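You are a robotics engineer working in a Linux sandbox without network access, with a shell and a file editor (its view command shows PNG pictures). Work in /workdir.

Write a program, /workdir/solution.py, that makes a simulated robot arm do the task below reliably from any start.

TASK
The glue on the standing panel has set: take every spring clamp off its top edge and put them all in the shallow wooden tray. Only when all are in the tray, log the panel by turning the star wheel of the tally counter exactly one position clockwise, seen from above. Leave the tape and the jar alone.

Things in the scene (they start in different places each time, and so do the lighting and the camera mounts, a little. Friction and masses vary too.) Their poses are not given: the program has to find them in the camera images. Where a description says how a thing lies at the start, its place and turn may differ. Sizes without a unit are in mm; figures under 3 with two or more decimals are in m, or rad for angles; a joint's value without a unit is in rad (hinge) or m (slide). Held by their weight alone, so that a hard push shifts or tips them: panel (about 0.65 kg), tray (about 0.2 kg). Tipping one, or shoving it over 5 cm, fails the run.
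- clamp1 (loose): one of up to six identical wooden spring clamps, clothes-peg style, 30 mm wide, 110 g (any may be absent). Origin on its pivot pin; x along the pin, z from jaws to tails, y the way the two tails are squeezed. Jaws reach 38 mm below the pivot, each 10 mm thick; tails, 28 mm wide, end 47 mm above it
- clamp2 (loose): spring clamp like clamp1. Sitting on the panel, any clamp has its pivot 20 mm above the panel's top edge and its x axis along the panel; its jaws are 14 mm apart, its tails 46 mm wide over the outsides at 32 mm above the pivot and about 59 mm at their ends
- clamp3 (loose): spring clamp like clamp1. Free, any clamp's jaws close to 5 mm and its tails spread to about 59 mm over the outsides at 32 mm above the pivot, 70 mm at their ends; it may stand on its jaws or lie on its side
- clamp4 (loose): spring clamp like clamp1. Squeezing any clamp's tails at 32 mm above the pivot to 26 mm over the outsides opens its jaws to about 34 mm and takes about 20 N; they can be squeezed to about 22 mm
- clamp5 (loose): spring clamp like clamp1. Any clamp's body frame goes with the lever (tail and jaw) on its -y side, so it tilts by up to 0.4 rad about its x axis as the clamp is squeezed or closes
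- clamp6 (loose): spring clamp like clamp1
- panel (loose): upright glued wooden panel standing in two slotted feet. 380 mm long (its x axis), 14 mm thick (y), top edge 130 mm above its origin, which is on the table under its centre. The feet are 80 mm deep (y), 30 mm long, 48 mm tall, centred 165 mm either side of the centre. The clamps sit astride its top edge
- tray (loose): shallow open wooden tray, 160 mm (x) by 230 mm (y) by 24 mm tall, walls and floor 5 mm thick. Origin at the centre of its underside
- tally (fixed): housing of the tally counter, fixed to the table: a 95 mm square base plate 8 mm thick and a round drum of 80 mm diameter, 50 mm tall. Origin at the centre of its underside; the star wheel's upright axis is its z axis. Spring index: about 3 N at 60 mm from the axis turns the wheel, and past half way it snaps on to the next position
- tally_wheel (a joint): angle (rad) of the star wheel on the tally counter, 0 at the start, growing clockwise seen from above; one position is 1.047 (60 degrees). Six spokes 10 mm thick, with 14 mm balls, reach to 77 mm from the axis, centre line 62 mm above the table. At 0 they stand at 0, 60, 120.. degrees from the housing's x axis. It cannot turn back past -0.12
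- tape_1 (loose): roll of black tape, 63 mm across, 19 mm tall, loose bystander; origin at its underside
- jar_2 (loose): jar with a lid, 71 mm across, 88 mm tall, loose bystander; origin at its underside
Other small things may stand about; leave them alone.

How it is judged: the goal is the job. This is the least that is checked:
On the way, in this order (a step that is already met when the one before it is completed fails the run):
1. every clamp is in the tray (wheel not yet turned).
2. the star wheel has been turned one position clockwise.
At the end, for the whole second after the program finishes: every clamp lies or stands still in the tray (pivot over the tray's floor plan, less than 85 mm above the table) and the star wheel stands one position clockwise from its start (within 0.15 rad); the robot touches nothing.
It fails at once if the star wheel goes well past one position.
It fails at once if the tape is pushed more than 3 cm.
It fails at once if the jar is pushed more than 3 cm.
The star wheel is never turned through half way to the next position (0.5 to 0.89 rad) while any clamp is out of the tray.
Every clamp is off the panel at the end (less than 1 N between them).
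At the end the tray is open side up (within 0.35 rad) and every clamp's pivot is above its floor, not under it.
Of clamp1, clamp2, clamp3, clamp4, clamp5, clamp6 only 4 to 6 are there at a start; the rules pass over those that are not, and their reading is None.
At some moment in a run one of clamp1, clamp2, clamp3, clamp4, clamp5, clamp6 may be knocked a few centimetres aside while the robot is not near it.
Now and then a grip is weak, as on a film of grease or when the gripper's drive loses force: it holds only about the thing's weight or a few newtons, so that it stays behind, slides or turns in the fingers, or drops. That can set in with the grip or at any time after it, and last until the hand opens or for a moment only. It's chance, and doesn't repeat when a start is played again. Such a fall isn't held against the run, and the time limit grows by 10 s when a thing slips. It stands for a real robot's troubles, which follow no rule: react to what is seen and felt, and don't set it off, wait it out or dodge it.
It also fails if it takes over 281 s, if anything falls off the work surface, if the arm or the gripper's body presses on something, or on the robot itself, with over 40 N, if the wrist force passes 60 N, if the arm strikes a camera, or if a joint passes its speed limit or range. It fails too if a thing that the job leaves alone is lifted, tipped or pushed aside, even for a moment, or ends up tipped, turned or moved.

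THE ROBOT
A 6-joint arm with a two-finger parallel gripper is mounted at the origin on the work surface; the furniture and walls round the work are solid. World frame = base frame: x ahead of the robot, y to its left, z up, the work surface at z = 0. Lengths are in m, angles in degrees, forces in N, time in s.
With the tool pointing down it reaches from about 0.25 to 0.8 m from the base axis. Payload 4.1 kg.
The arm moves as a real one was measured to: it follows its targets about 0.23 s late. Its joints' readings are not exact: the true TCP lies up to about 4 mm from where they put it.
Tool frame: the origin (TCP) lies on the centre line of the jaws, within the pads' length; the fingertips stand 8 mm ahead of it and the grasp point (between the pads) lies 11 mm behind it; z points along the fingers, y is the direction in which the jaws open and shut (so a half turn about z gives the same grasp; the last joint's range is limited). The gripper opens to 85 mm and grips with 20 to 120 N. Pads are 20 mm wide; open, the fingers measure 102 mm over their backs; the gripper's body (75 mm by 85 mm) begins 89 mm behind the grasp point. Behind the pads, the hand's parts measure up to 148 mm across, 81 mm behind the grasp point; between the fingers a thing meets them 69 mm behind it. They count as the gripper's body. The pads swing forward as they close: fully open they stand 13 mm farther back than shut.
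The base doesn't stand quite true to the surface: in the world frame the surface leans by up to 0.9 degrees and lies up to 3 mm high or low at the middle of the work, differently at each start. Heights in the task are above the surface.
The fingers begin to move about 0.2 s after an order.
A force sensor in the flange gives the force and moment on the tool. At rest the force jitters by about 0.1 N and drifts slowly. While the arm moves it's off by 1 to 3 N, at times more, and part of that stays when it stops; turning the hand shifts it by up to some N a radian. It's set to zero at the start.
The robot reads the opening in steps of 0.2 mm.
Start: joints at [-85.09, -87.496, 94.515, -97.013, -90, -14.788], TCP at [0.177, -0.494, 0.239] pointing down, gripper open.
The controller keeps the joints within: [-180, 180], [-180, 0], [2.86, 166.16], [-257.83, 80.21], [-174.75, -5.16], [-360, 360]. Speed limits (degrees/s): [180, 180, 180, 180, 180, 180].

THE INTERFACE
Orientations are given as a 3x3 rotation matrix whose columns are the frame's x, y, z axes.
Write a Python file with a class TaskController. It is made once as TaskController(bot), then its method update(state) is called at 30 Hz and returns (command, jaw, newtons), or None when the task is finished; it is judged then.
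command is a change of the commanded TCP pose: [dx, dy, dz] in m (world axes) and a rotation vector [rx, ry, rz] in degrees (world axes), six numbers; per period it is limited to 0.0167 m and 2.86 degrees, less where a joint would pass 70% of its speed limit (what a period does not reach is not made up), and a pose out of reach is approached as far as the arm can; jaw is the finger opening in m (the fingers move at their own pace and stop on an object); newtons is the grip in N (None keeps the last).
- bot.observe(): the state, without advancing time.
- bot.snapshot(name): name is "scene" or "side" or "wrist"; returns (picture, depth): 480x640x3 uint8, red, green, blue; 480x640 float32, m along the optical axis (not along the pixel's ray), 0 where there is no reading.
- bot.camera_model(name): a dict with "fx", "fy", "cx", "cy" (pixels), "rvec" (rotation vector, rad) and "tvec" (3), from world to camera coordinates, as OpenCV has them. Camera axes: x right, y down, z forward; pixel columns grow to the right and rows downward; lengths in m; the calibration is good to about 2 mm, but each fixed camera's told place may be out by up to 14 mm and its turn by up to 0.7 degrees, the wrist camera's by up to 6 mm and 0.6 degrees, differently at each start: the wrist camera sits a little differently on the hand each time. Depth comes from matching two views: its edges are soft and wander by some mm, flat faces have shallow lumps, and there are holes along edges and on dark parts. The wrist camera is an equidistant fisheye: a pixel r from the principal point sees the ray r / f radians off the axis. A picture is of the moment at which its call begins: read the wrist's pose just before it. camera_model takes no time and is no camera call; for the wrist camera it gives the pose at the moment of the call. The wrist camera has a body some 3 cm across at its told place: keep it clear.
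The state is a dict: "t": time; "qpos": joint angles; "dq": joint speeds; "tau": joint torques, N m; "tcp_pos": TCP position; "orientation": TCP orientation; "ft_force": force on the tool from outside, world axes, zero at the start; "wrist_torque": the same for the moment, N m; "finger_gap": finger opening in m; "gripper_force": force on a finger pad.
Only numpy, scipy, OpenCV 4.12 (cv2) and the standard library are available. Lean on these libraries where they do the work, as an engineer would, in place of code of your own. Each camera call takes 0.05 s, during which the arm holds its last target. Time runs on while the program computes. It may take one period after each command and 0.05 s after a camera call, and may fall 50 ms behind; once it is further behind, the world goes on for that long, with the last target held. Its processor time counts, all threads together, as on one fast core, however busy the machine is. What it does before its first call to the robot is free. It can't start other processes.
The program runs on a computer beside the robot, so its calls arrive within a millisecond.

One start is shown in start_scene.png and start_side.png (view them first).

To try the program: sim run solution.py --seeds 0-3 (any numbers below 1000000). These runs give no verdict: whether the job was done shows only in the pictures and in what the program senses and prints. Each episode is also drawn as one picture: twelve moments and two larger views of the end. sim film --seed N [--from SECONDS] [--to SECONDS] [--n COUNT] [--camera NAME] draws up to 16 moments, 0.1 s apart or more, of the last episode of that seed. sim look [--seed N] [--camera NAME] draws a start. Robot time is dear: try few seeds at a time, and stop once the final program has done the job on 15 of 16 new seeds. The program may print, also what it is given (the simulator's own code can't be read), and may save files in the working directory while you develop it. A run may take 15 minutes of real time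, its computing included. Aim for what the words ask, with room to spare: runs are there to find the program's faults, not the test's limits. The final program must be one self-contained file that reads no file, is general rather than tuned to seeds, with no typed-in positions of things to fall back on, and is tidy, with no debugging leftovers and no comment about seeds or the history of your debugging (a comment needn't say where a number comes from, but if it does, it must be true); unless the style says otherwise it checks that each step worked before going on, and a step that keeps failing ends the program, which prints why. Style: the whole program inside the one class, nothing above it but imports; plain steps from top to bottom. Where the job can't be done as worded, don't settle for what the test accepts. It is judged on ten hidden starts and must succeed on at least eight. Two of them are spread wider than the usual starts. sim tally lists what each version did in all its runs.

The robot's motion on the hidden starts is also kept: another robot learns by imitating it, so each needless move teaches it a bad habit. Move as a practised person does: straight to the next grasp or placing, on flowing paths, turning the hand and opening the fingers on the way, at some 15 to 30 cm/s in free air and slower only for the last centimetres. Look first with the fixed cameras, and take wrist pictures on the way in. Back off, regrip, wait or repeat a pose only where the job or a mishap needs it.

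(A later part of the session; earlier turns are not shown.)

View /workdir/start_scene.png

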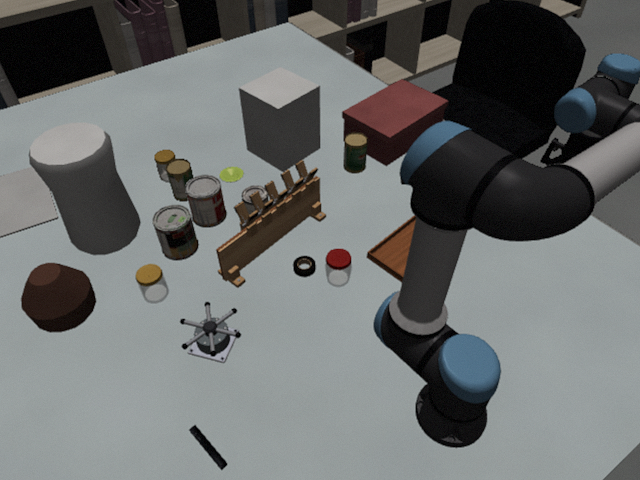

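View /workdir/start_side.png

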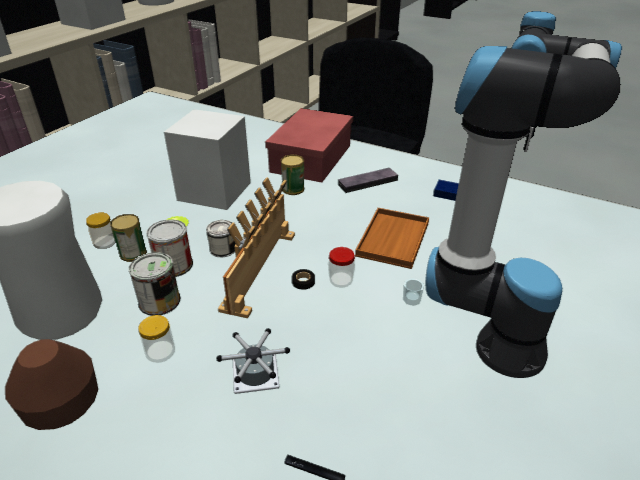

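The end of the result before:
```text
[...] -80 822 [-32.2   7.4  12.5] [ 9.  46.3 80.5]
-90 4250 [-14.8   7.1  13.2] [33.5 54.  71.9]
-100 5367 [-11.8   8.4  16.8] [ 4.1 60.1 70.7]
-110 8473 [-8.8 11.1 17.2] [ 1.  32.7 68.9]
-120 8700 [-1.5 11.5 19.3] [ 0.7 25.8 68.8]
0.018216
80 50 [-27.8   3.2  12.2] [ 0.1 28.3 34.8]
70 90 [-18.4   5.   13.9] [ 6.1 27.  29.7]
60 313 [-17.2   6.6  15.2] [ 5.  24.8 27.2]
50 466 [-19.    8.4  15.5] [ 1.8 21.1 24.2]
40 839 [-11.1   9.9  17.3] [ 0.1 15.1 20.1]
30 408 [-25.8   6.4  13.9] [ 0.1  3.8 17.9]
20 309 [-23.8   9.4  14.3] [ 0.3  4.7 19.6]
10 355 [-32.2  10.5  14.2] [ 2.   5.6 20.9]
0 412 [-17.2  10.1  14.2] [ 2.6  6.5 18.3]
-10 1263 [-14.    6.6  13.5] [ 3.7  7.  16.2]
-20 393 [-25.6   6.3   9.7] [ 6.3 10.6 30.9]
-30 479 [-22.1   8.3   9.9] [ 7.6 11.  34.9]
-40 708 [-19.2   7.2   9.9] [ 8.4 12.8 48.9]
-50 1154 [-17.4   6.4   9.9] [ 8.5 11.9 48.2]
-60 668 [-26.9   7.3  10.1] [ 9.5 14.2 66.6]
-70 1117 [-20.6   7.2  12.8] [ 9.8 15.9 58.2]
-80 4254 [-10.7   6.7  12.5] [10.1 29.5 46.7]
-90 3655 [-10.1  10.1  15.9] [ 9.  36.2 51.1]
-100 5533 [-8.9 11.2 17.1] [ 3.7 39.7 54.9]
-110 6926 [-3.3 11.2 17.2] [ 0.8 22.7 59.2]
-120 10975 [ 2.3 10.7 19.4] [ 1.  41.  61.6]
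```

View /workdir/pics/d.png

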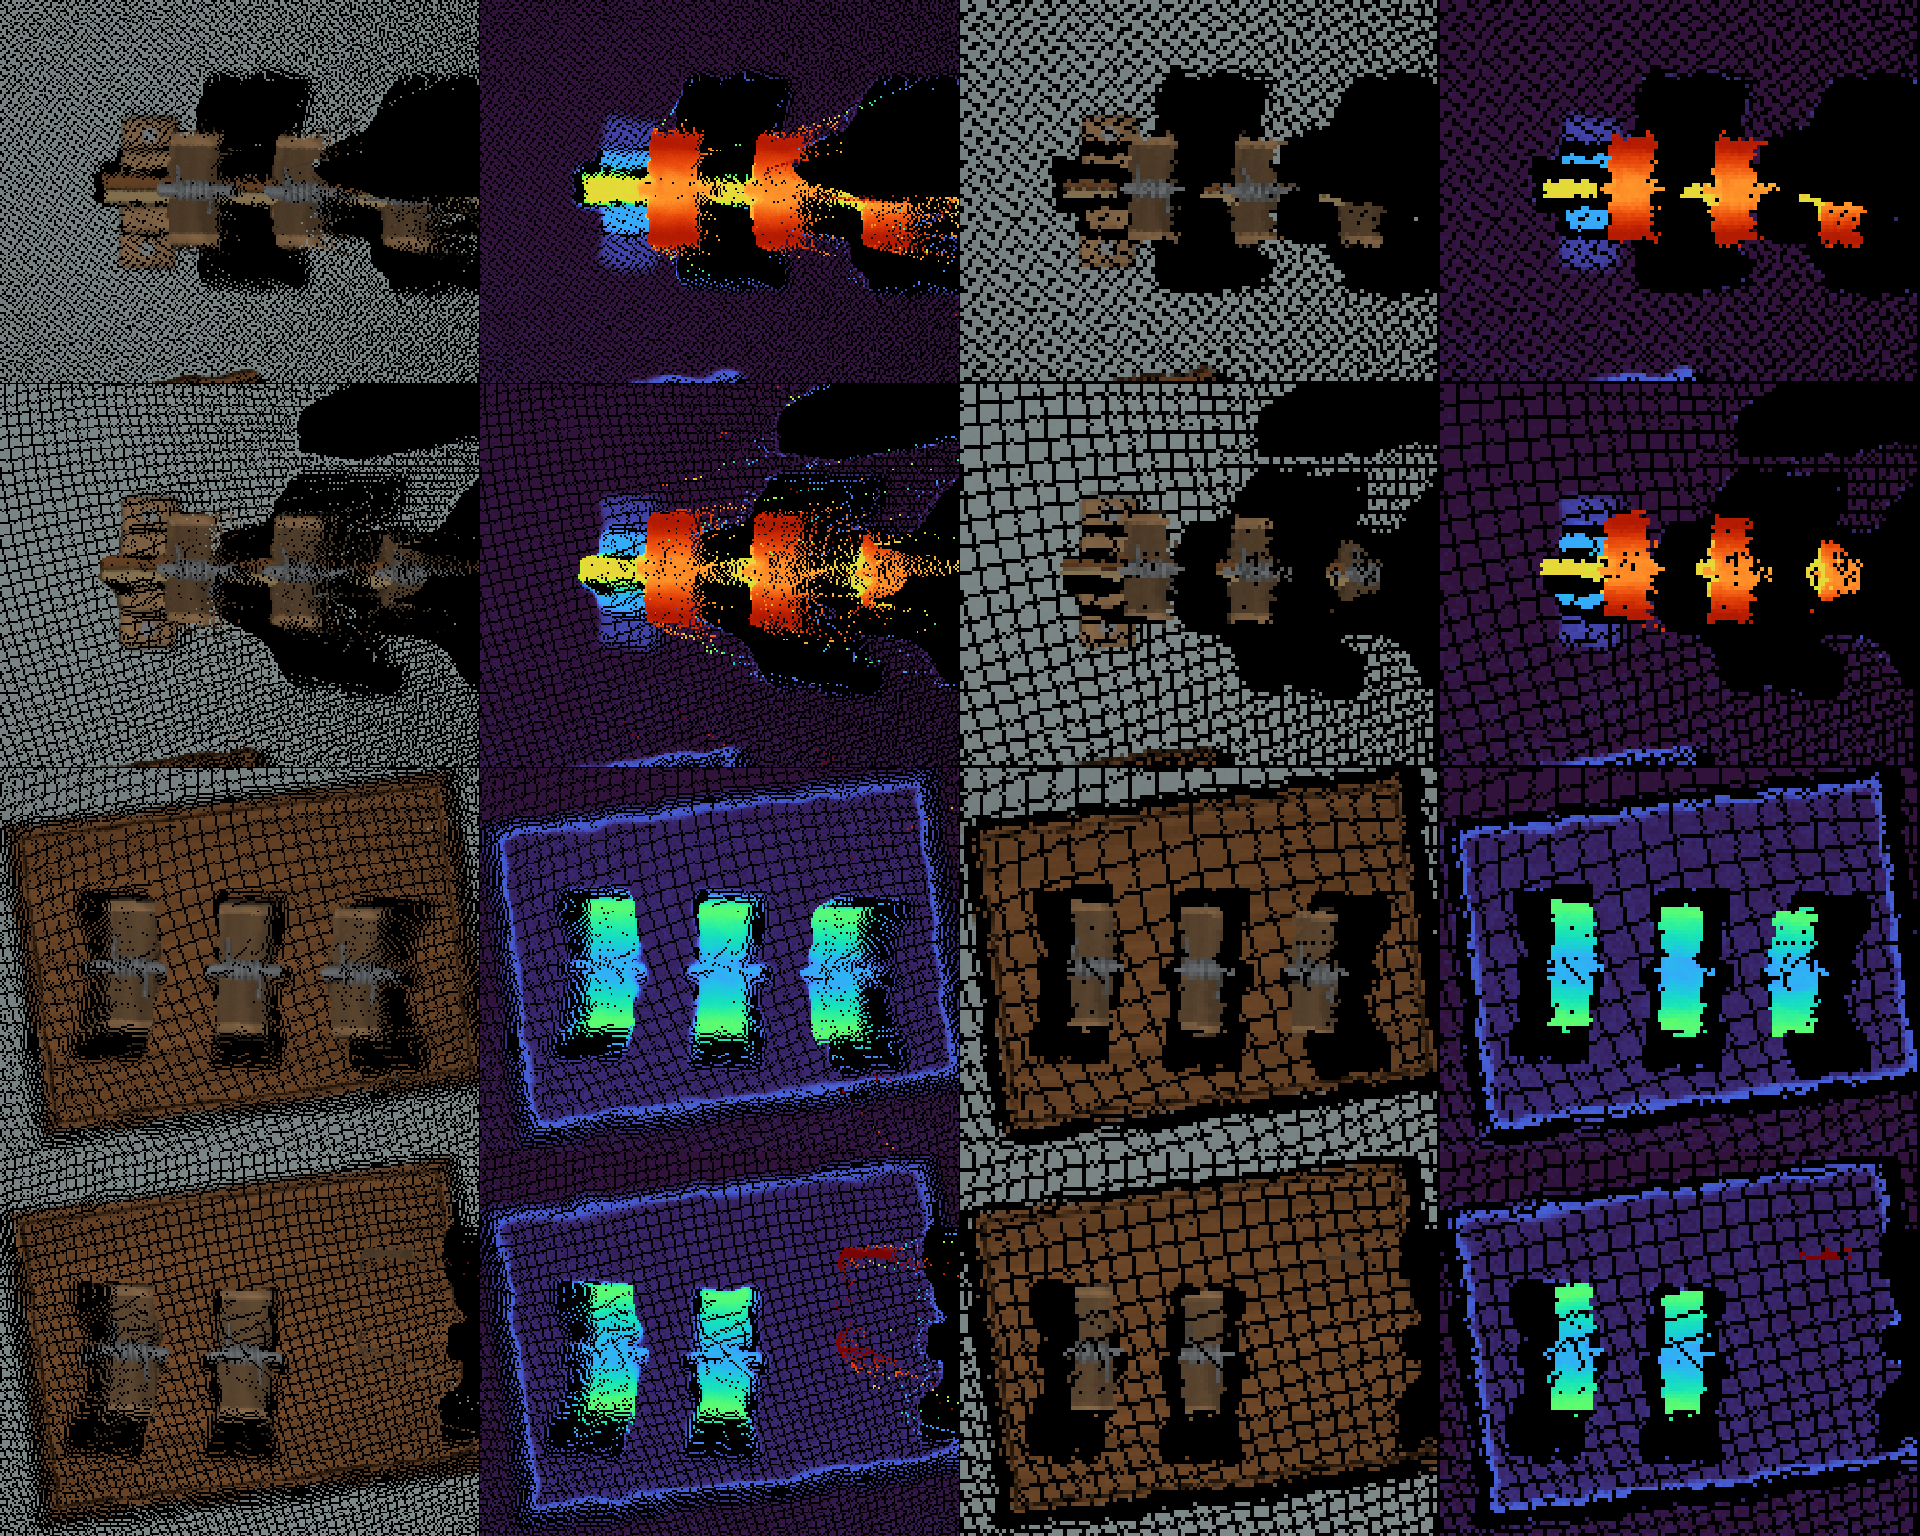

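```bash
cd /workdir; cat > solution.py <<'E'
from types import SimpleNamespace

import cv2
import numpy as np
from scipy import ndimage
from scipy.optimize import least_squares
from scipy.spatial.transform import Rotation


class TaskController:
    """Moves the spring clamps from the panel to the tray, then advances the tally wheel.

    Lengths are in m and angles in rad. A point is (x, y, height above the table). A pose is
    (x, y, z, yaw, pitch, roll) of the TCP, pitch and roll being zero with the hand straight down.
    The steps are generators that yield once per control period.
    """

    PERIOD = 1 / 30
    SPEED = 0.2                      # mean speed of a stroke in free air
    OPEN, GRIP = 0.085, 28.0
    HOVER, CARRY = 0.255, 0.28       # TCP heights, empty and with a clamp
    PANEL_HALF, PANEL_TOP, TAIL_TOP = 0.19, 0.13, 0.197
    TRAY_HALF, TRAY_FLOOR, TRAY_RIM = np.array([0.08, 0.115]), 0.005, 0.024
    SLOTS = np.array([(x, y) for y in (0.048, -0.048) for x in (0.047, 0.0, -0.047)])
    SPOKE_HEIGHT, PUSH_RADIUS, NOTCH = 0.062, 0.058, np.pi / 3
    CLAMP_AREA = 0.0021              # of one clamp, seen from above
    CELL, CORNER, GRID = 0.0025, np.array([-0.2, -0.8]), (480, 640)

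    class Failed(Exception):
        """A step could not be completed."""

    def __init__(self, bot):
        cv2.setNumThreads(1)
        self.bot = bot
        self.state = None
        self.pose = self.goal = None     # commanded now, and once all strokes have ended
        self.strokes = []
        self.jaw = self.OPEN
        self.rays = {}
        self.mount = np.zeros(3)         # error of the wrist camera's told place, tool axes
        self.table = np.zeros(3)         # the surface is z = table . (x, y, 1)
        self.relief = np.zeros(self.GRID, np.float32)
        self.clutter = np.zeros(self.GRID, bool)
        self.backgrounds = {}
        self.panel = self.tray = self.wheel = self.load = None
        self.clamps, self.strays = [], []
        self.steps = self.job()

    def update(self, state):
        self.state = state
        if self.pose is None:
            x_axis = state["orientation"][:, 0]
            self.pose = np.r_[state["tcp_pos"], np.arctan2(x_axis[1], x_axis[0]), 0, 0]
            self.goal = self.pose.copy()
        try:
            next(self.steps)
        except StopIteration:
            return None
        except self.Failed as why:
            print(f"Stopped: {why}")
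            return None
        return self.advance(), self.jaw, self.GRIP

    # ------------------------------------------------------------------ the job

    def job(self):
        self.survey()
        yield from self.clear_clamps()
        yield from self.go_to_wheel()
        while self.clamps or self.strays:
            yield from self.clear_clamps()
            yield from self.go_to_wheel()
        yield from self.turn_wheel()
        print("Done: the clamps are in the tray and the wheel has gone one position on.")

    def survey(self):
        """Find the panel, its clamps, the tray and the wheel before moving."""
        fixed = [self.look(name, step=1) for name in ("scene", "side")]
        wrist = self.look("wrist", step=1)
        self.calibrate_mount(wrist)
        self.table = wrist.table
        self.find_panel(fixed)
        self.find_tray(fixed + [wrist])
        self.wheel = max((self.find_wheel(view) for view in fixed + [wrist]), key=lambda w: w.score)
        for view in fixed:
            self.remember_background(view)
        self.mishaps = 0

    def clear_clamps(self):
        """Bring every known clamp to the tray, loose ones first."""
        while self.clamps or self.strays:
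            reachable = [s for s in self.strays if not (s.blocked and self.clamps)]
            if reachable:
                trouble = yield from self.pick_stray(reachable[0])
            else:
                trouble = yield from self.pick_from_panel()
            if self.load:
                trouble = yield from self.put_in_tray()
            if trouble:
                print(f"{self.state['t']:.1f} s: {trouble}")
                self.mishaps += 1
                if self.mishaps > 9:
                    raise self.Failed(f"too many failed tries; the last: {trouble}")

    def pick_from_panel(self):
        """Squeeze the tails of the clamp nearest the tray. Returns what went wrong, if anything."""
        clamp = min(self.clamps, key=lambda c: np.linalg.norm(c[:2] - self.tray.xy))
        yaw = self.nearest(self.panel.yaw, self.tray.yaw, np.pi)
        self.jaw = self.OPEN
        yield from self.travel(clamp[:2], yaw, self.HOVER)
        yield from self.until(0.15)

        for height in (self.HOVER, self.HOVER - 0.03):
            seen = self.inspect()
            near = [c for c in seen if np.linalg.norm(c[:2] - clamp[:2]) < 0.045]
            if not near and height == self.HOVER:
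                yield from self.settle()
                seen = self.inspect()
                near = [c for c in seen if np.linalg.norm(c[:2] - clamp[:2]) < 0.075]
                if not near:
                    self.forget_clamp(clamp)
                    return "no clamp on the panel where one had been seen"
            if near:
                clamp = min(near, key=lambda c: np.linalg.norm(c[:2] - clamp[:2]))
            shift = np.linalg.norm(clamp[:2] - self.goal[:2])
            self.stroke(xy=clamp[:2], yaw=self.nearest(self.panel.yaw, self.goal[3], np.pi))
            if shift > 0.015:
                yield from self.until(0.15)
            self.stroke(height=clamp[2] - 0.024, time=0.75 if height == self.HOVER else 0.3)
            if height == self.HOVER:
                yield from self.until(0.35)

        if not (yield from self.lower()):
            yield from self.rise(self.HOVER)
            return "the fingers struck something on the way to a clamp"
        gap = yield from self.close()
        if not 0.011 < gap < 0.03:
            yield from self.release(self.OPEN)
            self.rise(self.HOVER)
            return f"the clamp did not open (fingers {gap * 1000:.0f} mm apart)"
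        self.forget_clamp(clamp)
        hang = self.height() - (clamp[2] - 0.093)
        jaws = self.box((-0.016, 0.016), (-0.028, 0.028), -hang)
        tails = self.box((-0.015, 0.015), (-0.036, 0.036), 0.05 - hang)
        self.load = SimpleNamespace(points=np.vstack([jaws, tails]), centre=np.zeros(2), hang=hang,
                                    gap=gap, opening=self.OPEN, upright=True, source=clamp[:2])

    def pick_stray(self, stray):
        """Pick up a clamp that lies loose. Returns what went wrong, if anything."""
        self.jaw = self.OPEN
        yaw = self.goal[3]
        yield from self.travel(stray.xy - self.turned([0.045, 0], yaw), yaw, self.HOVER)
        yield from self.settle()
        self.strays = [s for s in self.strays if s is not stray]
        self.inspect()
        near = [s for s in self.strays if s.cells is not None and np.linalg.norm(s.xy - stray.xy) < 0.1]
        if not near:
            return "no loose clamp where one had been seen"
        stray = min(near, key=lambda s: np.linalg.norm(s.xy - stray.xy))
        grasp = self.plan_grasp(stray)
        if grasp is None:
            if not self.clamps:
                raise self.Failed("a loose clamp lies where the hand has no room to grasp it")
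            stray.blocked = True
            return "no room yet to grasp a loose clamp"

        self.jaw = grasp.opening
        yield from self.travel(grasp.xy, grasp.yaw, self.HOVER, grasp.tilt)
        yield from self.until(0.2)
        self.stroke(height=grasp.height, time=1.4)
        if not (yield from self.lower()):
            return "the fingers struck something on the way to a loose clamp"
        gap = yield from self.close()
        if gap < 0.003:
            yield from self.release(grasp.opening)
            return "the fingers missed a loose clamp"
        self.strays = [s for s in self.strays if s is not stray]
        outline = self.turned(stray.cells[::4, :2] - grasp.xy, -grasp.yaw)
        self.load = SimpleNamespace(points=np.c_[outline, np.full(len(outline), -grasp.height)],
                                    centre=outline.mean(axis=0), hang=grasp.height, gap=gap,
                                    opening=grasp.opening, upright=False, source=stray.xy)

    def put_in_tray(self):
        """Carry the held clamp to a free place in the tray. Returns what went wrong, if anything."""
        load, tilt = self.load, self.goal[4:].copy()
        before = self.tray_contents()
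        for _ in range(3):
            place = self.plan_place()
            yield from self.travel(place.xy, place.yaw, self.CARRY, tilt)
            yield from self.until(0.45)
            if self.dropped():
                break
            self.inspect()
            yield
            place = self.plan_place(place)
            self.stroke(xy=place.xy, yaw=place.yaw)
            yield from self.until(0.35)
            self.stroke(height=place.height, time=1.35)
            if (yield from self.lower()) or self.height() < place.height + 0.012:
                break
        else:
            raise self.Failed("the clamp keeps striking something above the tray")
        if self.dropped():
            yield from self.find_dropped(load.source, before)
            return "a clamp slipped out of the fingers"

        if load.upright:
            self.stroke(height=self.height(self.goal) - 0.003, time=0.35, delay=0.25)
        yield from self.release(load.opening)
        self.placed = before

    def find_dropped(self, source, before):
        """Look for a dropped clamp from here, then from above where it came from and the tray."""
        self.halt()
        self.load, self.jaw = None, self.OPEN
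        known = len(self.clamps) + len(self.strays)
        self.stroke(height=self.CARRY)
        yield from self.pause(0.7)
        for xy in (None, source, self.tray.xy, self.panel.xy):
            if xy is not None:
                yaw = self.goal[3]
                yield from self.travel(xy - self.turned([0.06, 0], yaw), yaw, self.CARRY)
            yield from self.settle()
            self.inspect()
            if len(self.clamps) + len(self.strays) > known or self.tray_gained(before):
                return
            self.watch_table()
            if len(self.clamps) + len(self.strays) > known:
                return
        raise self.Failed("a dropped clamp cannot be found")

    def go_to_wheel(self):
        """Move above the wheel, checking on the way that no clamp is left outside the tray."""
        push = self.plan_push()
        yield from self.travel(push.start, push.yaw, self.HOVER)
        self.jaw = 0.0
        yield from self.until(0.5)
        self.watch_table()

    def turn_wheel(self):
        """Sweep the shut fingers clockwise from one gap between the spokes to the next."""
        yield from self.until(0.2)
        view = self.look("wrist")
        self.update_relief(view)
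        self.wheel = self.find_wheel(view, self.wheel.xy, 0.04)
        if self.wheel.score < 0.3:
            raise self.Failed("the star wheel cannot be made out")
        push = self.plan_push()
        self.stroke(xy=push.start, yaw=push.yaw)
        yield from self.until(0.3)
        self.stroke(height=push.height, time=1.2)
        if not (yield from self.lower()):
            raise self.Failed("the fingers struck the star wheel from above")

        self.stroke(xy=push.end, bow=push.bow, time=1.3)
        yield from self.until(0.35)
        midway = self.wheel_offset()
        yield from self.settle()
        self.stroke(height=0.17)
        yield from self.settle()
        rest = self.wheel_offset()
        print('wheel', midway, rest, self.wheel.score)
        if midway < 0.12 or rest > 0.12:
            raise self.Failed("the star wheel did not move on to its next position")

    # ------------------------------------------------------------------ motion

    def stroke(self, xy=None, height=None, yaw=None, tilt=None, time=None, bow=(0, 0), delay=0.0):
        """Start a smooth move of the goal. Strokes that overlap add up to a flowing path."""
        goal = self.goal.copy()
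        if xy is not None:
            goal[:2] = xy
        if height is not None:
            goal[2] = height + self.table @ (*goal[:2], 1)
        if yaw is not None:
            goal[3] = yaw
        if tilt is not None:
            goal[4:] = tilt
        self.strokes.append(SimpleNamespace(change=goal - self.goal, bow=np.r_[bow, 0, 0, 0, 0],
                                            time=time or self.duration(goal), clock=-delay))
        self.goal = goal

    def duration(self, goal):
        """Time for a stroke to this pose within the limits of hand speed and of the last joint."""
        change = goal - self.goal
        length = np.linalg.norm(change[:3])
        spin = abs(self.last_joint(goal) - self.last_joint(self.goal))
        return max(length / self.SPEED, 2.4 * np.sqrt(length), np.linalg.norm(change[3:]) / 0.9, spin / 1.25, 0.25)

    def advance(self):
        """Step all strokes on by one period and return the change of pose as a command."""
        before = self.pose.copy()
        for stroke in self.strokes:
            phase = np.clip(np.array([stroke.clock, stroke.clock + self.PERIOD]) / stroke.time, 0, 1)
            share = (1 - np.cos(np.pi * phase)) / 2
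            self.pose += stroke.change * np.diff(share) + stroke.bow * np.diff(4 * share * (1 - share))
            stroke.clock += self.PERIOD
        self.strokes = [s for s in self.strokes if s.clock < s.time]
        turn = self.attitude(*self.pose[3:]) * self.attitude(*before[3:]).inv()
        return [*(self.pose - before)[:3], *turn.as_rotvec(degrees=True)]

    def travel(self, xy, yaw, height, tilt=(0, 0)):
        """Rise clear of everything and set off for xy. Returns while the hand is on its way."""
        leaving_tray = self.placed is not None
        self.stroke(height=height)
        while self.height(self.pose) < height - (0.1 if leaving_tray else 0.05):
            yield
            if self.dropped():
                return
        windings = [np.r_[xy, self.goal[2], self.nearest(yaw, self.goal[3]) + k * 2 * np.pi, tilt] for k in (0, -1, 1)]
        goal = min((g for g in windings if abs(self.last_joint(g)) < 5.5), key=self.duration)
        middle = (self.goal[:2] + goal[:2]) / 2
        radius = min(0.33, np.linalg.norm(self.goal[:2]), np.linalg.norm(goal[:2]))
        bow = middle * max(0, radius / np.linalg.norm(middle) - 1)
        self.stroke(xy=xy, yaw=goal[3], tilt=tilt, bow=bow)
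        if leaving_tray:
            yield from self.pause(0.55)
            self.inspect()
            self.placed = None

    def lower(self):
        """Finish a descent. Backs off and returns False if the hand meets something."""
        forces = []
        while self.strokes or abs(self.state["tcp_pos"][2] - self.goal[2]) > 0.004:
            forces.append(self.state["ft_force"][2])
            if forces[-1] - np.median(forces[-20:]) > 7:
                self.halt()
                self.stroke(height=self.height() + 0.003, time=self.PERIOD)
                yield from self.pause(0.3)
                return False
            if self.dropped() or len(forces) > 120:
                break
            yield
        return True

    def close(self):
        """Shut the fingers until they stop, and return the gap."""
        self.jaw = 0.0
        yield from self.pause(0.3)
        for _ in range(40):
            gap = self.state["finger_gap"]
            yield
            if abs(self.state["finger_gap"] - gap) < 0.001:
                break
        return self.state["finger_gap"]

    def release(self, opening):
        self.load, self.jaw = None, opening
        for _ in range(45):
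            yield
            if self.state["finger_gap"] > opening - 0.016:
                break

    def halt(self):
        self.strokes, self.goal = [], self.pose.copy()

    def until(self, time_left):
        """Wait until the strokes have this long to run, or the load is dropped."""
        while any(s.time - s.clock > time_left for s in self.strokes) and not self.dropped():
            yield

    def settle(self):
        yield from self.until(0)
        yield from self.pause(0.2)

    def pause(self, time):
        for _ in range(round(time / self.PERIOD)):
            yield

    def dropped(self):
        return self.load is not None and self.state["finger_gap"] < min(0.008, self.load.gap / 2)

    def height(self, pose=None):
        """Height of a pose above the table; by default the measured one."""
        x, y, z = (self.state["tcp_pos"] if pose is None else pose)[:3]
        return z - self.table @ (x, y, 1)

    # ------------------------------------------------------------------ planning

    def plan_place(self, planned=None):
        """Choose where to set the load down: as low as possible, at or near the next free slot."""
        load, tray = self.load, self.tray
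        shape = np.vstack([load.points, self.hand(load.opening, self.goal[4:]) - (0, 0, 0.006)])
        spots = np.mgrid[-0.054:0.055:0.006, -0.084:0.085:0.006].reshape(2, -1).T
        spots = np.vstack([self.SLOTS, spots])
        slot_cost = np.linalg.norm(spots[:, None] - self.SLOTS, axis=2) * 2 + 0.004 * np.arange(len(self.SLOTS))
        turns = [0] if load.upright else np.arange(12) * np.pi / 6
        best = None
        for turn in turns:
            yaw = self.nearest(tray.yaw + turn, self.goal[3])
            xy = tray.xy + self.turned(spots, tray.yaw) - self.turned(load.centre, yaw)
            height = np.maximum(self.lowest(shape, xy, yaw), load.hang + self.TRAY_FLOOR)
            cost = 5 * height + slot_cost.min(axis=1) * (1 if load.upright else 0.3) + 0.01 * abs(yaw - self.goal[3])
            if planned:
                cost += 0.2 * np.linalg.norm(xy - planned.xy, axis=1)
            i = cost.argmin()
            if best is None or cost[i] < best.cost:
                best = SimpleNamespace(xy=xy[i], yaw=yaw, height=height[i] + 0.003, cost=cost[i])
        return best

    def plan_grasp(self, stray):
        """Choose a narrow, parallel-sided part near the middle of a loose clamp that the hand can reach."""
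        pinches = []
        for yaw in np.arange(18) * np.pi / 18:
            along, across = self.turned(stray.cells[:, :2] - stray.xy, -yaw).T
            for offset in np.arange(-0.036, 0.037, 0.006):
                strip = np.flatnonzero(abs(along - offset) < 0.01)
                strip = strip[np.argsort(across[strip])]
                for part in np.split(strip, np.flatnonzero(np.diff(across[strip]) > 0.012) + 1):
                    front = along[part] > offset
                    if min(front.sum(), (~front).sum()) < 8 or np.ptp(across[part]) > 0.058:
                        continue
                    edges = [np.percentile(across[part][half], (3, 97)) for half in (front, ~front)]
                    width, centre = np.ptp(across[part]), (offset, np.mean(across[part][[0, -1]]))
                    cost = 0.5 * np.hypot(*centre) + 1.5 * abs(edges[0] - edges[1]).sum() + 0.4 * max(width, 0.03)
                    top = np.percentile(stray.cells[part, 2], 70)
                    pinches.append((cost, yaw, stray.xy + self.turned(centre, yaw), width, top))

        tilts = [(0, 0), (0.3, 0), (-0.3, 0), (0.6, 0), (-0.6, 0), (0, 0.3), (0, -0.3),
                 (0.5, 0.3), (0.5, -0.3), (-0.5, 0.3), (-0.5, -0.3)]
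        best = None
        for pinch_cost, axis, xy, width, top in sorted(pinches, key=lambda p: p[0]):
            if best and pinch_cost > best.cost:
                break
            opening = max(width + 0.02, 0.03)
            for tilt in tilts:
                hand = self.hand(opening, tilt)
                for yaw in (self.nearest(axis, self.goal[3]), self.nearest(axis + np.pi, self.goal[3])):
                    height = max(self.lowest(hand, xy[None], yaw)[0] + 0.005, top - 0.035, 0.015)
                    depth = top - height + 0.006
                    cost = (pinch_cost + 0.03 * abs(tilt[0]) + 0.08 * abs(tilt[1])
                            + 0.003 * abs(yaw - self.goal[3]) + max(0, 0.02 - depth))
                    if depth > 0.009 and (best is None or cost < best.cost):
                        best = SimpleNamespace(xy=xy, yaw=yaw, tilt=tilt, height=height, opening=opening, cost=cost)
        return best

    def plan_push(self):
        """Choose the spoke to push: room for the hand first, then the least turn of the wrist."""
        hand = self.hand(0.0, (0, 0))
        hand = hand[hand[:, 2] > 0.025]
        height = self.SPOKE_HEIGHT - 0.002
        pushes = []
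        for spoke in self.wheel.yaw + self.NOTCH * np.arange(6):
            arc = np.array([self.wheel.xy + self.turned([self.PUSH_RADIUS, 0], spoke + a)
                            for a in np.linspace(self.NOTCH / 2, -self.NOTCH / 2, 5)])
            yaw = self.nearest(spoke + np.pi, self.goal[3])
            crowding = max(0, self.lowest(hand * (1.4, 1.2, 1), arc, yaw).max() + 0.005 - height)
            reach = np.linalg.norm(arc, axis=1)
            awkward = max(0, 0.27 - reach.min()) + max(0, reach.max() - 0.75)
            pushes.append(SimpleNamespace(start=arc[0], end=arc[-1], bow=arc[2] - (arc[0] + arc[-1]) / 2, yaw=yaw,
                                          height=height, cost=200 * crowding + 50 * awkward + abs(yaw - self.goal[3])))
        return min(pushes, key=lambda p: p.cost)

    def hand(self, opening, tilt):
        """Points on the underside of the hand and its camera, from the TCP, at zero yaw."""
        inner = opening / 2
        finger = np.vstack([self.box((-0.011, 0.011), (inner, inner + 0.009), 0.008),
                            self.box((-0.011, 0.011), (inner, inner + 0.009), -0.012),
                            self.box((-0.014, 0.014), (inner, inner + 0.022), -0.035, 0.011),
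                            self.box((-0.018, 0.018), (inner, inner / 2 + 0.05), -0.058, 0.012),
                            self.box((-0.02, 0.02), (0, 0.074), -0.08, 0.013),
                            self.box((-0.04, 0.04), (0, 0.045), -0.1, 0.014)])
        camera = self.box((0.045, 0.09), (-0.005, 0.04), -0.16, 0.015)
        return self.attitude(0, *tilt).apply(np.vstack([finger, finger * (1, -1, 1), camera]))

    def lowest(self, shape, places, yaw):
        """For each place, the TCP height at which a shape let down from above meets the relief."""
        under = self.relief[self.cells(places[:, None] + self.turned(shape[:, :2], yaw))]
        return (under - shape[:, 2]).max(axis=1)

    # ------------------------------------------------------------------ perception

    def look(self, name, step=2):
        """Take a picture and turn it into points above the table, with masks of what they are."""
        state, model = self.bot.observe(), self.bot.camera_model(name)
        picture, depth = self.bot.snapshot(name)
        if (name, step) not in self.rays:
            rows, columns = np.mgrid[:480:step, :640:step]
            x, y = (columns - model["cx"]) / model["fx"], (rows - model["cy"]) / model["fy"]
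            angle = np.hypot(x, y) + 1e-9
            stretch = np.tan(angle) / angle if name == "wrist" else 1
            self.rays[name, step] = np.dstack([x * stretch, y * stretch, np.ones_like(x)]).astype(np.float32)
        axes = cv2.Rodrigues(np.asarray(model["rvec"], float))[0]
        origin = -axes.T @ model["tvec"] + (state["orientation"] @ self.mount if name == "wrist" else 0)
        depth = np.ascontiguousarray(depth[::step, ::step])
        points = cv2.transform(self.rays[name, step] * depth[..., None], np.c_[axes.T, origin])
        view = SimpleNamespace(name=name, step=step, model=model, axes=axes, origin=origin, points=points, depth=depth)

        # Depth is smeared across outlines, so readings on steep depth slopes are dropped.
        slope = cv2.dilate(depth, None) - cv2.erode(np.where(depth > 0, depth, np.float32(9)), None)
        sharp = (depth > 0) & (slope < depth * (9 * step / model["fx"]))
        view.hand = np.zeros_like(sharp)
        if name == "wrist":
            view.tool = cv2.transform(points, np.c_[state["orientation"].T, -state["tcp_pos"] @ state["orientation"]])

        x, y, z = cv2.split(points)
        bench = sharp & (x > -0.1) & (x < 0.95) & (abs(y) < 0.75)
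        pick = np.flatnonzero(bench & (abs(z) < 0.04))
        pick = pick[::len(pick) // 3000 + 1]
        sample, colours = points.reshape(-1, 3)[pick], picture[::step, ::step].reshape(-1, 3)[pick].astype(float)
        keep = colours[:, 0] < 1.25 * colours[:, 2]
        if keep.sum() < 50:
            raise self.Failed(f"the {name} camera does not see the table")
        basis = np.c_[sample[:, :2], np.ones(len(sample))]
        for _ in range(4):
            view.table = np.linalg.lstsq(basis[keep], sample[keep, 2], rcond=None)[0]
            error = abs(sample[:, 2] - basis @ view.table)
            keep &= error < 3.5 * np.median(error[keep])
        points[..., 2] -= (view.table[0] * x + view.table[1] * y + view.table[2]).astype(np.float32)

        # Colours are taken relative to the table's, which cancels the lighting.
        white = np.median(colours[keep], axis=0)
        view.colour = cv2.transform(cv2.blur(picture, (2, 2))[::step, ::step].astype(np.float32), np.diag(1 / white))
        red, green, blue = cv2.split(view.colour)
        warmth = red - blue
        view.woody = ((warmth > 0.13 * (red + blue + 0.1)) & (green - blue > 0.24 * warmth)
                      & (green - blue < 0.64 * warmth))
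        if name == "wrist":
            x, y, z = cv2.split(view.tool)
            hand = (z < 0.012) & (abs(x) < 0.05) & (abs(y) < 0.1) & ~view.woody
            if self.load:
                view.held = (z < self.load.hang + 0.035) & (abs(x) < 0.07) & (abs(y) < 0.06) & (depth > 0)
                hand |= view.held
                view.held &= sharp & view.woody
            view.hand = cv2.dilate((hand & (depth > 0)).astype(np.uint8), None, iterations=2) > 0
        view.valid = bench & ~view.hand & (points[..., 2] < 0.215)
        view.wood = points[view.valid & view.woody]
        return view

    def calibrate_mount(self, view):
        """The open pads' known faces show how far the wrist camera is from its told place."""
        x, y, z = view.tool[view.depth > 0].T
        pads = (z > -0.045) & (z < -0.015) & (abs(x) < 0.025) & (abs(abs(y) - 0.046) < 0.016)
        left, right = pads & (y > 0), pads & (y < 0)
        if min(left.sum(), right.sum()) < 50:
            raise self.Failed("the wrist camera does not see the fingers")
        self.mount[0] = 0.01 - np.percentile(x[pads], 92)
        self.mount[1] = -(np.percentile(y[left], 15) + np.percentile(y[right], 85)) / 2

    def find_panel(self, views):
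        """Find the long thin wooden wall, in the fixed view that shows most of it."""
        def wall(x, y):
            return (abs(x) < self.PANEL_HALF) * ((abs(y) < 0.008) - 0.3 * (abs(abs(y) - 0.03) < 0.008))

        found = []
        for view in views:
            face = view.wood[abs(view.wood[:, 2] - 0.09) < 0.03]
            found.append(self.match(self.coarse(face), 0.005, self.CORNER, wall, 0.2, np.arange(60) * np.pi / 60))
        self.panel, view = max(zip(found, views), key=lambda pair: pair[0].score)
        if self.panel.score < 0.2:
            raise self.Failed("the panel cannot be found")
        self.clamps = self.clamps_on_panel(view, 0.015)
        if not self.clamps:
            raise self.Failed("no clamps can be seen on the panel")

    def find_tray(self, views):
        """Find the low wooden rectangle; parts that no camera sees count neither way."""
        def floor(x, y):
            outside = np.maximum(abs(x) - self.TRAY_HALF[0], abs(y) - self.TRAY_HALF[1])
            return (outside < 0) * 1.0

        evidence = 0
        for view in views:
            low = view.valid & (view.points[..., 2] < 0.03)
            evidence = evidence + self.coarse(view.points[low & view.woody]) - self.coarse(view.points[low & ~view.woody])
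        self.tray = self.match(evidence, 0.005, self.CORNER, floor, 0.145, np.arange(45) * np.pi / 45)
        if self.tray.score < 0.25:
            raise self.Failed("the tray cannot be found")
        # The hand sets clamps down at this yaw: camera on the robot's side, facing the way it travels.
        self.tray.yaw = self.nearest(self.tray.yaw, np.arctan2(*-self.panel.xy[::-1]), np.pi)

    def find_wheel(self, view, around=(0.4, 0.0), reach=0.55):
        """Find the dark six-pointed star in the picture, redrawn in the plane of the spokes."""
        def star(x, y):
            radius = np.hypot(x, y)
            aside = radius * abs(np.sin(self.nearest(np.arctan2(y, x), 0, self.NOTCH)))
            ball = np.hypot(radius - 0.07, aside) < 0.007
            spoke = (aside < 0.005) & (radius > 0.042) & (radius < 0.07)
            gap = (aside > 0.011) & (radius > 0.055) & (radius < 0.085) | (radius > 0.082) & (radius < 0.092)
            shape = ball * 1.0 + spoke * 0.5
            return shape - gap * shape.sum() / gap.sum()

        cell = 0.002 if reach < 0.1 else 0.004
        corner = np.asarray(around) - reach - 0.095
        steps = np.arange(0, 2 * (reach + 0.095), cell)
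        xy = np.dstack(np.meshgrid(corner[0] + steps, corner[1] + steps, indexing="ij"))
        ray = (np.dstack([xy, xy @ view.table[:2] + view.table[2] + self.SPOKE_HEIGHT]) - view.origin) @ view.axes.T
        off_axis = np.hypot(ray[..., 0], ray[..., 1]) + 1e-9
        if view.name == "wrist":
            scale = np.arctan2(off_axis, ray[..., 2]) / off_axis
        else:
            scale = 1 / np.maximum(ray[..., 2], 0.01)
        pixels = ray[..., :2] * scale[..., None] * view.model["fx"] + (view.model["cx"], view.model["cy"])
        dark = np.clip(1 - view.colour[..., 0], 0, 1)
        dark[view.hand | view.woody | (view.depth > 0) & (view.points[..., 2] > 0.085)] = 0
        plan = cv2.remap(dark, (pixels / view.step).astype(np.float32), None, cv2.INTER_LINEAR)
        count = 30 if reach < 0.1 else 12
        return self.match(plan, cell, corner, star, 0.094, np.arange(count) * self.NOTCH / count)

    def wheel_offset(self):
        """How far the spokes stand from the nearest resting position."""
        now = self.find_wheel(self.look("wrist"), self.wheel.xy, 0.006)
        return abs(self.nearest(now.yaw - self.wheel.yaw, 0, self.NOTCH))

    def inspect(self):
        """Take a wrist picture and bring everything it shows up to date. Returns the panel's clamps in it."""
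        view = self.look("wrist")
        self.refine_panel(view)
        self.refine_tray(view)
        self.update_relief(view)
        if self.load:
            self.check_load(view)
        seen = self.clamps_on_panel(view, 0.046)
        along, across = self.within(self.panel, view.wood).T
        edge = along[(abs(across) < 0.009) & (abs(view.wood[:, 2] - self.PANEL_TOP) < 0.008)]

        def outdated(clamp):
            offsets = edge - self.within(self.panel, clamp)[0]
            bare = len(np.unique(offsets[abs(offsets) < 0.014] // 0.004)) >= 7
            return bare or any(np.linalg.norm(clamp[:2] - c[:2]) < 0.027 for c in seen)

        self.clamps = [c for c in self.clamps if not outdated(c)] + seen
        self.note_strays(view, view.valid & view.woody, 0.004)
        return seen

    def refine_panel(self, view):
        along, across = self.within(self.panel, view.wood).T
        top = (abs(view.wood[:, 2] - self.PANEL_TOP) < 0.006) & (abs(across) < 0.04) & (abs(along) < 0.24)
        if top.sum() < 100 or np.ptp(np.percentile(along[top], (3, 97))) < 0.08:
            return
        dx, dy, x, y = cv2.fitLine(view.wood[top, :2], cv2.DIST_HUBER, 0.005, 1e-4, 1e-3).ravel()
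        yaw = self.nearest(np.arctan2(dy, dx), self.panel.yaw, np.pi)
        if abs(yaw - self.panel.yaw) > 0.2:
            return
        trust = min(1.0, np.var(along[top]) / 0.06 ** 2)
        self.panel.yaw += trust * (yaw - self.panel.yaw)
        first, last = np.percentile(along[top], (0.5, 99.5))
        slide = max(0, last - self.PANEL_HALF) + min(0, first + self.PANEL_HALF)
        self.panel.xy = self.panel.xy + self.turned([slide, self.within(self.panel, np.array([x, y]))[1]], self.panel.yaw)

    def refine_tray(self, view):
        def off_rim(change, points):
            return (abs(self.turned(points - change[:2], -change[2])) - self.TRAY_HALF + 0.0025).max(axis=1)

        rim = self.within(self.tray, view.wood[abs(view.wood[:, 2] - 0.02) < 0.006])
        rim = rim[abs(off_rim(np.zeros(3), rim)) < 0.03]
        if len(rim) < 150:
            return
        rim = rim[::len(rim) // 250 + 1]
        fit = least_squares(lambda change: np.r_[off_rim(change, rim), change * (0.3, 0.3, 0.03)], np.zeros(3),
                            loss="cauchy", f_scale=0.003, x_scale=(0.01, 0.01, 0.1), max_nfev=12)
        self.tray.xy = self.tray.xy + self.turned(fit.x[:2], self.tray.yaw)
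        self.tray.yaw += fit.x[2]

    def update_relief(self, view):
        """Enter a wrist view in the map of heights, which keeps what the view does not show."""
        self.table = view.table
        points = view.points[view.valid]
        heights = np.full(self.GRID, -1, np.float32)
        np.maximum.at(heights, self.cells(points), points[:, 2] * (points[:, 2] > 0.011))
        heights = cv2.dilate(heights, None)
        np.copyto(self.relief, heights, where=heights >= 0)

    def check_load(self, view):
        """Allow for a clamp that has slid or turned between the pads."""
        held = view.tool[view.held]
        if self.load.upright and len(held) > 100:
            slid = np.percentile(held[:, 2], 99) - self.load.hang
            jaws = held[held[:, 2] > np.percentile(held[:, 2], 99) - 0.02]
            swung = np.percentile(jaws[:, 0], 90) - 0.014
            self.debug = (slid, swung)
            if slid > 0.002:
                self.load.hang += slid
                self.load.points = self.load.points - (0, 0, slid)
            if abs(swung) > 0.005:
                self.load.centre = np.array([swung / 2, 0])
                self.load.points = self.load.points + (swung, 0, 0)

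    def clamps_on_panel(self, view, least_spread):
        """The tops of the clamps whose tails the view shows spread at least this wide."""
        along, across = self.within(self.panel, view.wood).T
        tails = (view.wood[:, 2] > 0.172) & (abs(across) < 0.055) & (abs(along) < 0.23)
        if view.name != "wrist":
            tails &= abs(across) < 0.04
        order = np.flatnonzero(tails)[np.argsort(along[tails])]
        clamps = []
        for run in np.split(order, np.flatnonzero(np.diff(along[order], n=1) > 0.004) + 1):
            if len(run) < 15:
                continue
            first, last = np.percentile(along[run], (2, 98))
            if last - first < 0.019:
                continue
            count = max(1, int((last - first + 0.01) / 0.031))
            for centre in np.linspace(first + 0.014, last - 0.014, count) if count > 1 else [(first + last) / 2]:
                part = run[abs(along[run] - centre) < 0.015]
                sides = np.percentile(across[part], (1, 99))
                if np.ptp(sides) > least_spread:
                    xy = self.panel.xy + self.turned([centre, sides.mean()], self.panel.yaw)
                    top = np.percentile(view.wood[part, 2], 97) + 0.002 if view.name == "wrist" else self.TAIL_TOP
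                    clamps.append(np.r_[xy, top])
        return clamps

    def forget_clamp(self, clamp):
        self.clamps = [c for c in self.clamps if np.linalg.norm(c[:2] - clamp[:2]) > 0.02]

    def remember_background(self, view):
        """Note what looks like wood at the start, so that it is not taken for a loose clamp later."""
        self.backgrounds[view.name] = cv2.dilate(view.woody.astype(np.uint8), None, iterations=2)[::2, ::2] > 0
        other = view.wood[(view.wood[:, 2] > 0.035) & (abs(self.within(self.panel, view.wood)[:, 1]) > 0.07)]
        marks = np.zeros(self.GRID, np.uint8)
        marks[self.cells(other)] = 1
        self.clutter |= cv2.dilate(marks, np.ones((17, 17), np.uint8)) > 0

    def watch_table(self):
        """Look with the fixed cameras for clamps that are still on the panel or lie about."""
        for name in ("scene", "side"):
            view = self.look(name)
            self.note_strays(view, view.valid & view.woody & ~self.backgrounds[name], 0.035)
            if not self.clamps:
                self.clamps = self.clamps_on_panel(view, 0.015)

    def note_strays(self, view, mask, margin):
        """List clamp-sized wooden things that are neither on the panel nor in the tray."""
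        close_up = view.name == "wrist"
        points = view.points[mask & (abs(view.points[..., 2] - 0.065) < 0.047)]
        along, across = abs(self.within(self.panel, points)).T
        thickness = np.where((abs(along - 0.165) < 0.035) & (points[:, 2] < 0.055), 0.022, 0.009) + margin
        beyond = (abs(self.within(self.tray, points)) - self.TRAY_HALF).max(axis=1)
        rim = (abs(beyond) < 0.008) & (points[:, 2] < self.TRAY_RIM + 0.004)
        loose = ~((along < self.PANEL_HALF + 0.025) & (across < thickness)) & ~rim
        points, outside = points[loose], beyond[loose] > margin
        if outside.sum() < 10:
            return
        heights = np.zeros(self.GRID, np.float32)
        np.maximum.at(heights, self.cells(points), points[:, 2])
        heights = cv2.morphologyEx(heights, cv2.MORPH_CLOSE, np.ones((3, 3) if close_up else (5, 5), np.uint8))
        _, labels = cv2.connectedComponents(cv2.dilate((heights > 0).astype(np.uint8), None, iterations=2))
        found, counts = np.unique(labels[self.cells(points[outside])], return_counts=True)
        for label in found[counts >= 10]:
            index = np.nonzero((labels == label) & (heights > 0))
            cells = np.c_[self.CORNER + (np.transpose(index) + 0.5) * self.CELL, heights[index]]
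            out = (abs(self.within(self.tray, cells)) - self.TRAY_HALF).max(axis=1) > margin
            if (out.sum() * self.CELL ** 2 < 0.2 * self.CLAMP_AREA or np.percentile(cells[out, 2], 90) < 0.023
                    or self.clutter[index].mean() > 0.7):
                continue
            cells = cells[np.linalg.norm(cells[:, :2] - cells[out, :2].mean(axis=0), axis=1) < 0.075]
            stray = SimpleNamespace(xy=cells[:, :2].mean(axis=0), cells=cells if close_up else None, blocked=False)
            same = [np.linalg.norm(s.xy - stray.xy) < 0.06 for s in self.strays]
            stray.blocked = any(s.blocked for s, alike in zip(self.strays, same) if alike)
            if close_up or not any(same):
                self.strays = [s for s, alike in zip(self.strays, same) if not alike] + [stray]

    def tray_contents(self):
        """Map of where something stands on the tray's floor."""
        x, y = self.TRAY_HALF - 0.012
        floor = self.tray.xy + self.turned(self.box((-x, x), (-y, y), 0, self.CELL)[:, :2], self.tray.yaw)
        return self.relief[self.cells(floor)]

    def tray_gained(self, before):
        """Whether about a clamp's worth has come into the tray since the map given."""
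        return (self.tray_contents() > before + 0.015).sum() * self.CELL ** 2 > 0.45 * self.CLAMP_AREA

    # ------------------------------------------------------------------ geometry

    def cells(self, points):
        """Index of the map cells under some points."""
        index = ((points[..., :2] - self.CORNER) / self.CELL).astype(int)
        return np.clip(index[..., 0], 0, self.GRID[0] - 1), np.clip(index[..., 1], 0, self.GRID[1] - 1)

    def coarse(self, points):
        """Map, at half the usual resolution, of where there are points."""
        marks = np.zeros(self.GRID, np.float32)
        marks[self.cells(points)] = 1
        return cv2.dilate(marks, np.ones((2, 2), np.uint8))[1::2, 1::2]

    def match(self, plan, cell, corner, shape, radius, yaws):
        """Best place and yaw of a weighted shape on a map; a perfect fit scores 1."""
        half = round(radius / cell)
        grid = np.dstack(np.mgrid[-half:half + 1, -half:half + 1]) * cell
        best = None
        for yaw in yaws:
            kernel = shape(*np.moveaxis(self.turned(grid, -yaw), -1, 0)).astype(np.float32)
            scores = cv2.matchTemplate(np.ascontiguousarray(plan), kernel / kernel[kernel > 0].sum(), cv2.TM_CCORR)
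            _, score, _, (column, row) = cv2.minMaxLoc(scores)
            if best is None or score > best.score:
                best = SimpleNamespace(xy=corner + (np.array([row, column]) + half) * cell, yaw=yaw, score=score)
        return best

    def within(self, thing, points):
        """Plan coordinates of points in a thing's own frame."""
        return self.turned(points[..., :2] - thing.xy, -thing.yaw)

    @staticmethod
    def turned(xy, angle):
        cos, sin = np.cos(angle), np.sin(angle)
        return np.asarray(xy) @ np.array([[cos, sin], [-sin, cos]])

    @staticmethod
    def nearest(angle, about, period=2 * np.pi):
        """The angle, shifted by whole periods to lie as near as it can to another."""
        return about + (angle - about + period / 2) % period - period / 2

    @staticmethod
    def box(x_range, y_range, z, pitch=0.006):
        """A level rectangle of points."""
        x, y = np.meshgrid(*(np.linspace(a, b, int(np.ceil((b - a) / pitch)) + 1) for a, b in (x_range, y_range)))
        return np.c_[x.ravel(), y.ravel(), np.full(x.size, z)]

    @staticmethod
    def attitude(yaw, pitch, roll):
        return Rotation.from_euler("ZYX", (yaw, pitch, roll + np.pi))

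    @staticmethod
    def last_joint(pose):
        """Roughly where the last joint stands at a pose: the base's angle less the yaw."""
        return np.arctan2(pose[1], pose[0]) - np.arcsin(0.133 / max(np.hypot(*pose[:2]), 0.14)) - pose[3]
E
sed -i 's/self.panel = self.tray = self.wheel = self.load = None/self.panel = self.tray = self.wheel = self.load = self.placed = None/' solution.py
cat > off.py <<'E'
import pickle,sys,time,numpy as np,cv2
from solution import TaskController as T
np.set_printoptions(precision=3,suppress=True,linewidth=200)
class B:
    def __init__(s,d):s.d=d
    def observe(s):return s.d['st']
    def camera_model(s,n):return s.d[n][0]
    def snapshot(s,n):return s.d[n][1][0]
for i in range(12):
    d=pickle.load(open(f'data/s{i}.pkl','rb'));c=T(B(d));t=time.process_time();c.survey();t=time.process_time()-t
    print(i,'%.2fs'%t,c.mount,'panel',c.panel.xy,'%.2f %.2f'%(c.panel.yaw,c.panel.score),'tray',c.tray.xy,'%.2f %.2f'%(c.tray.yaw,c.tray.score))
    print('   ',np.array([c.within(c.panel,k)[0] for k in c.clamps]),[(w.xy,round(w.score,2)) for w in (c.find_wheel(c.look(n,1)) for n in ('scene','side','wrist'))])
    c.watch_table();print('   ',c.strays) if c.strays else 0
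E
python3 off.py
```

```text
Traceback (most recent call last):
  File "/workdir/off.py", line 10, in <module>
    d=pickle.load(open(f'data/s{i}.pkl','rb'));c=T(B(d));t=time.process_time();c.survey();t=time.process_time()-t
                                                                               ~~~~~~~~^^
  File "/workdir/solution.py", line 82, in survey
    self.find_panel(fixed)
    ~~~~~~~~~~~~~~~^^^^^^^
  File "/workdir/solution.py", line 554, in find_panel
    raise self.Failed("no clamps can be seen on the panel")
solution.TaskController.Failed: no clamps can be seen on the panel
```

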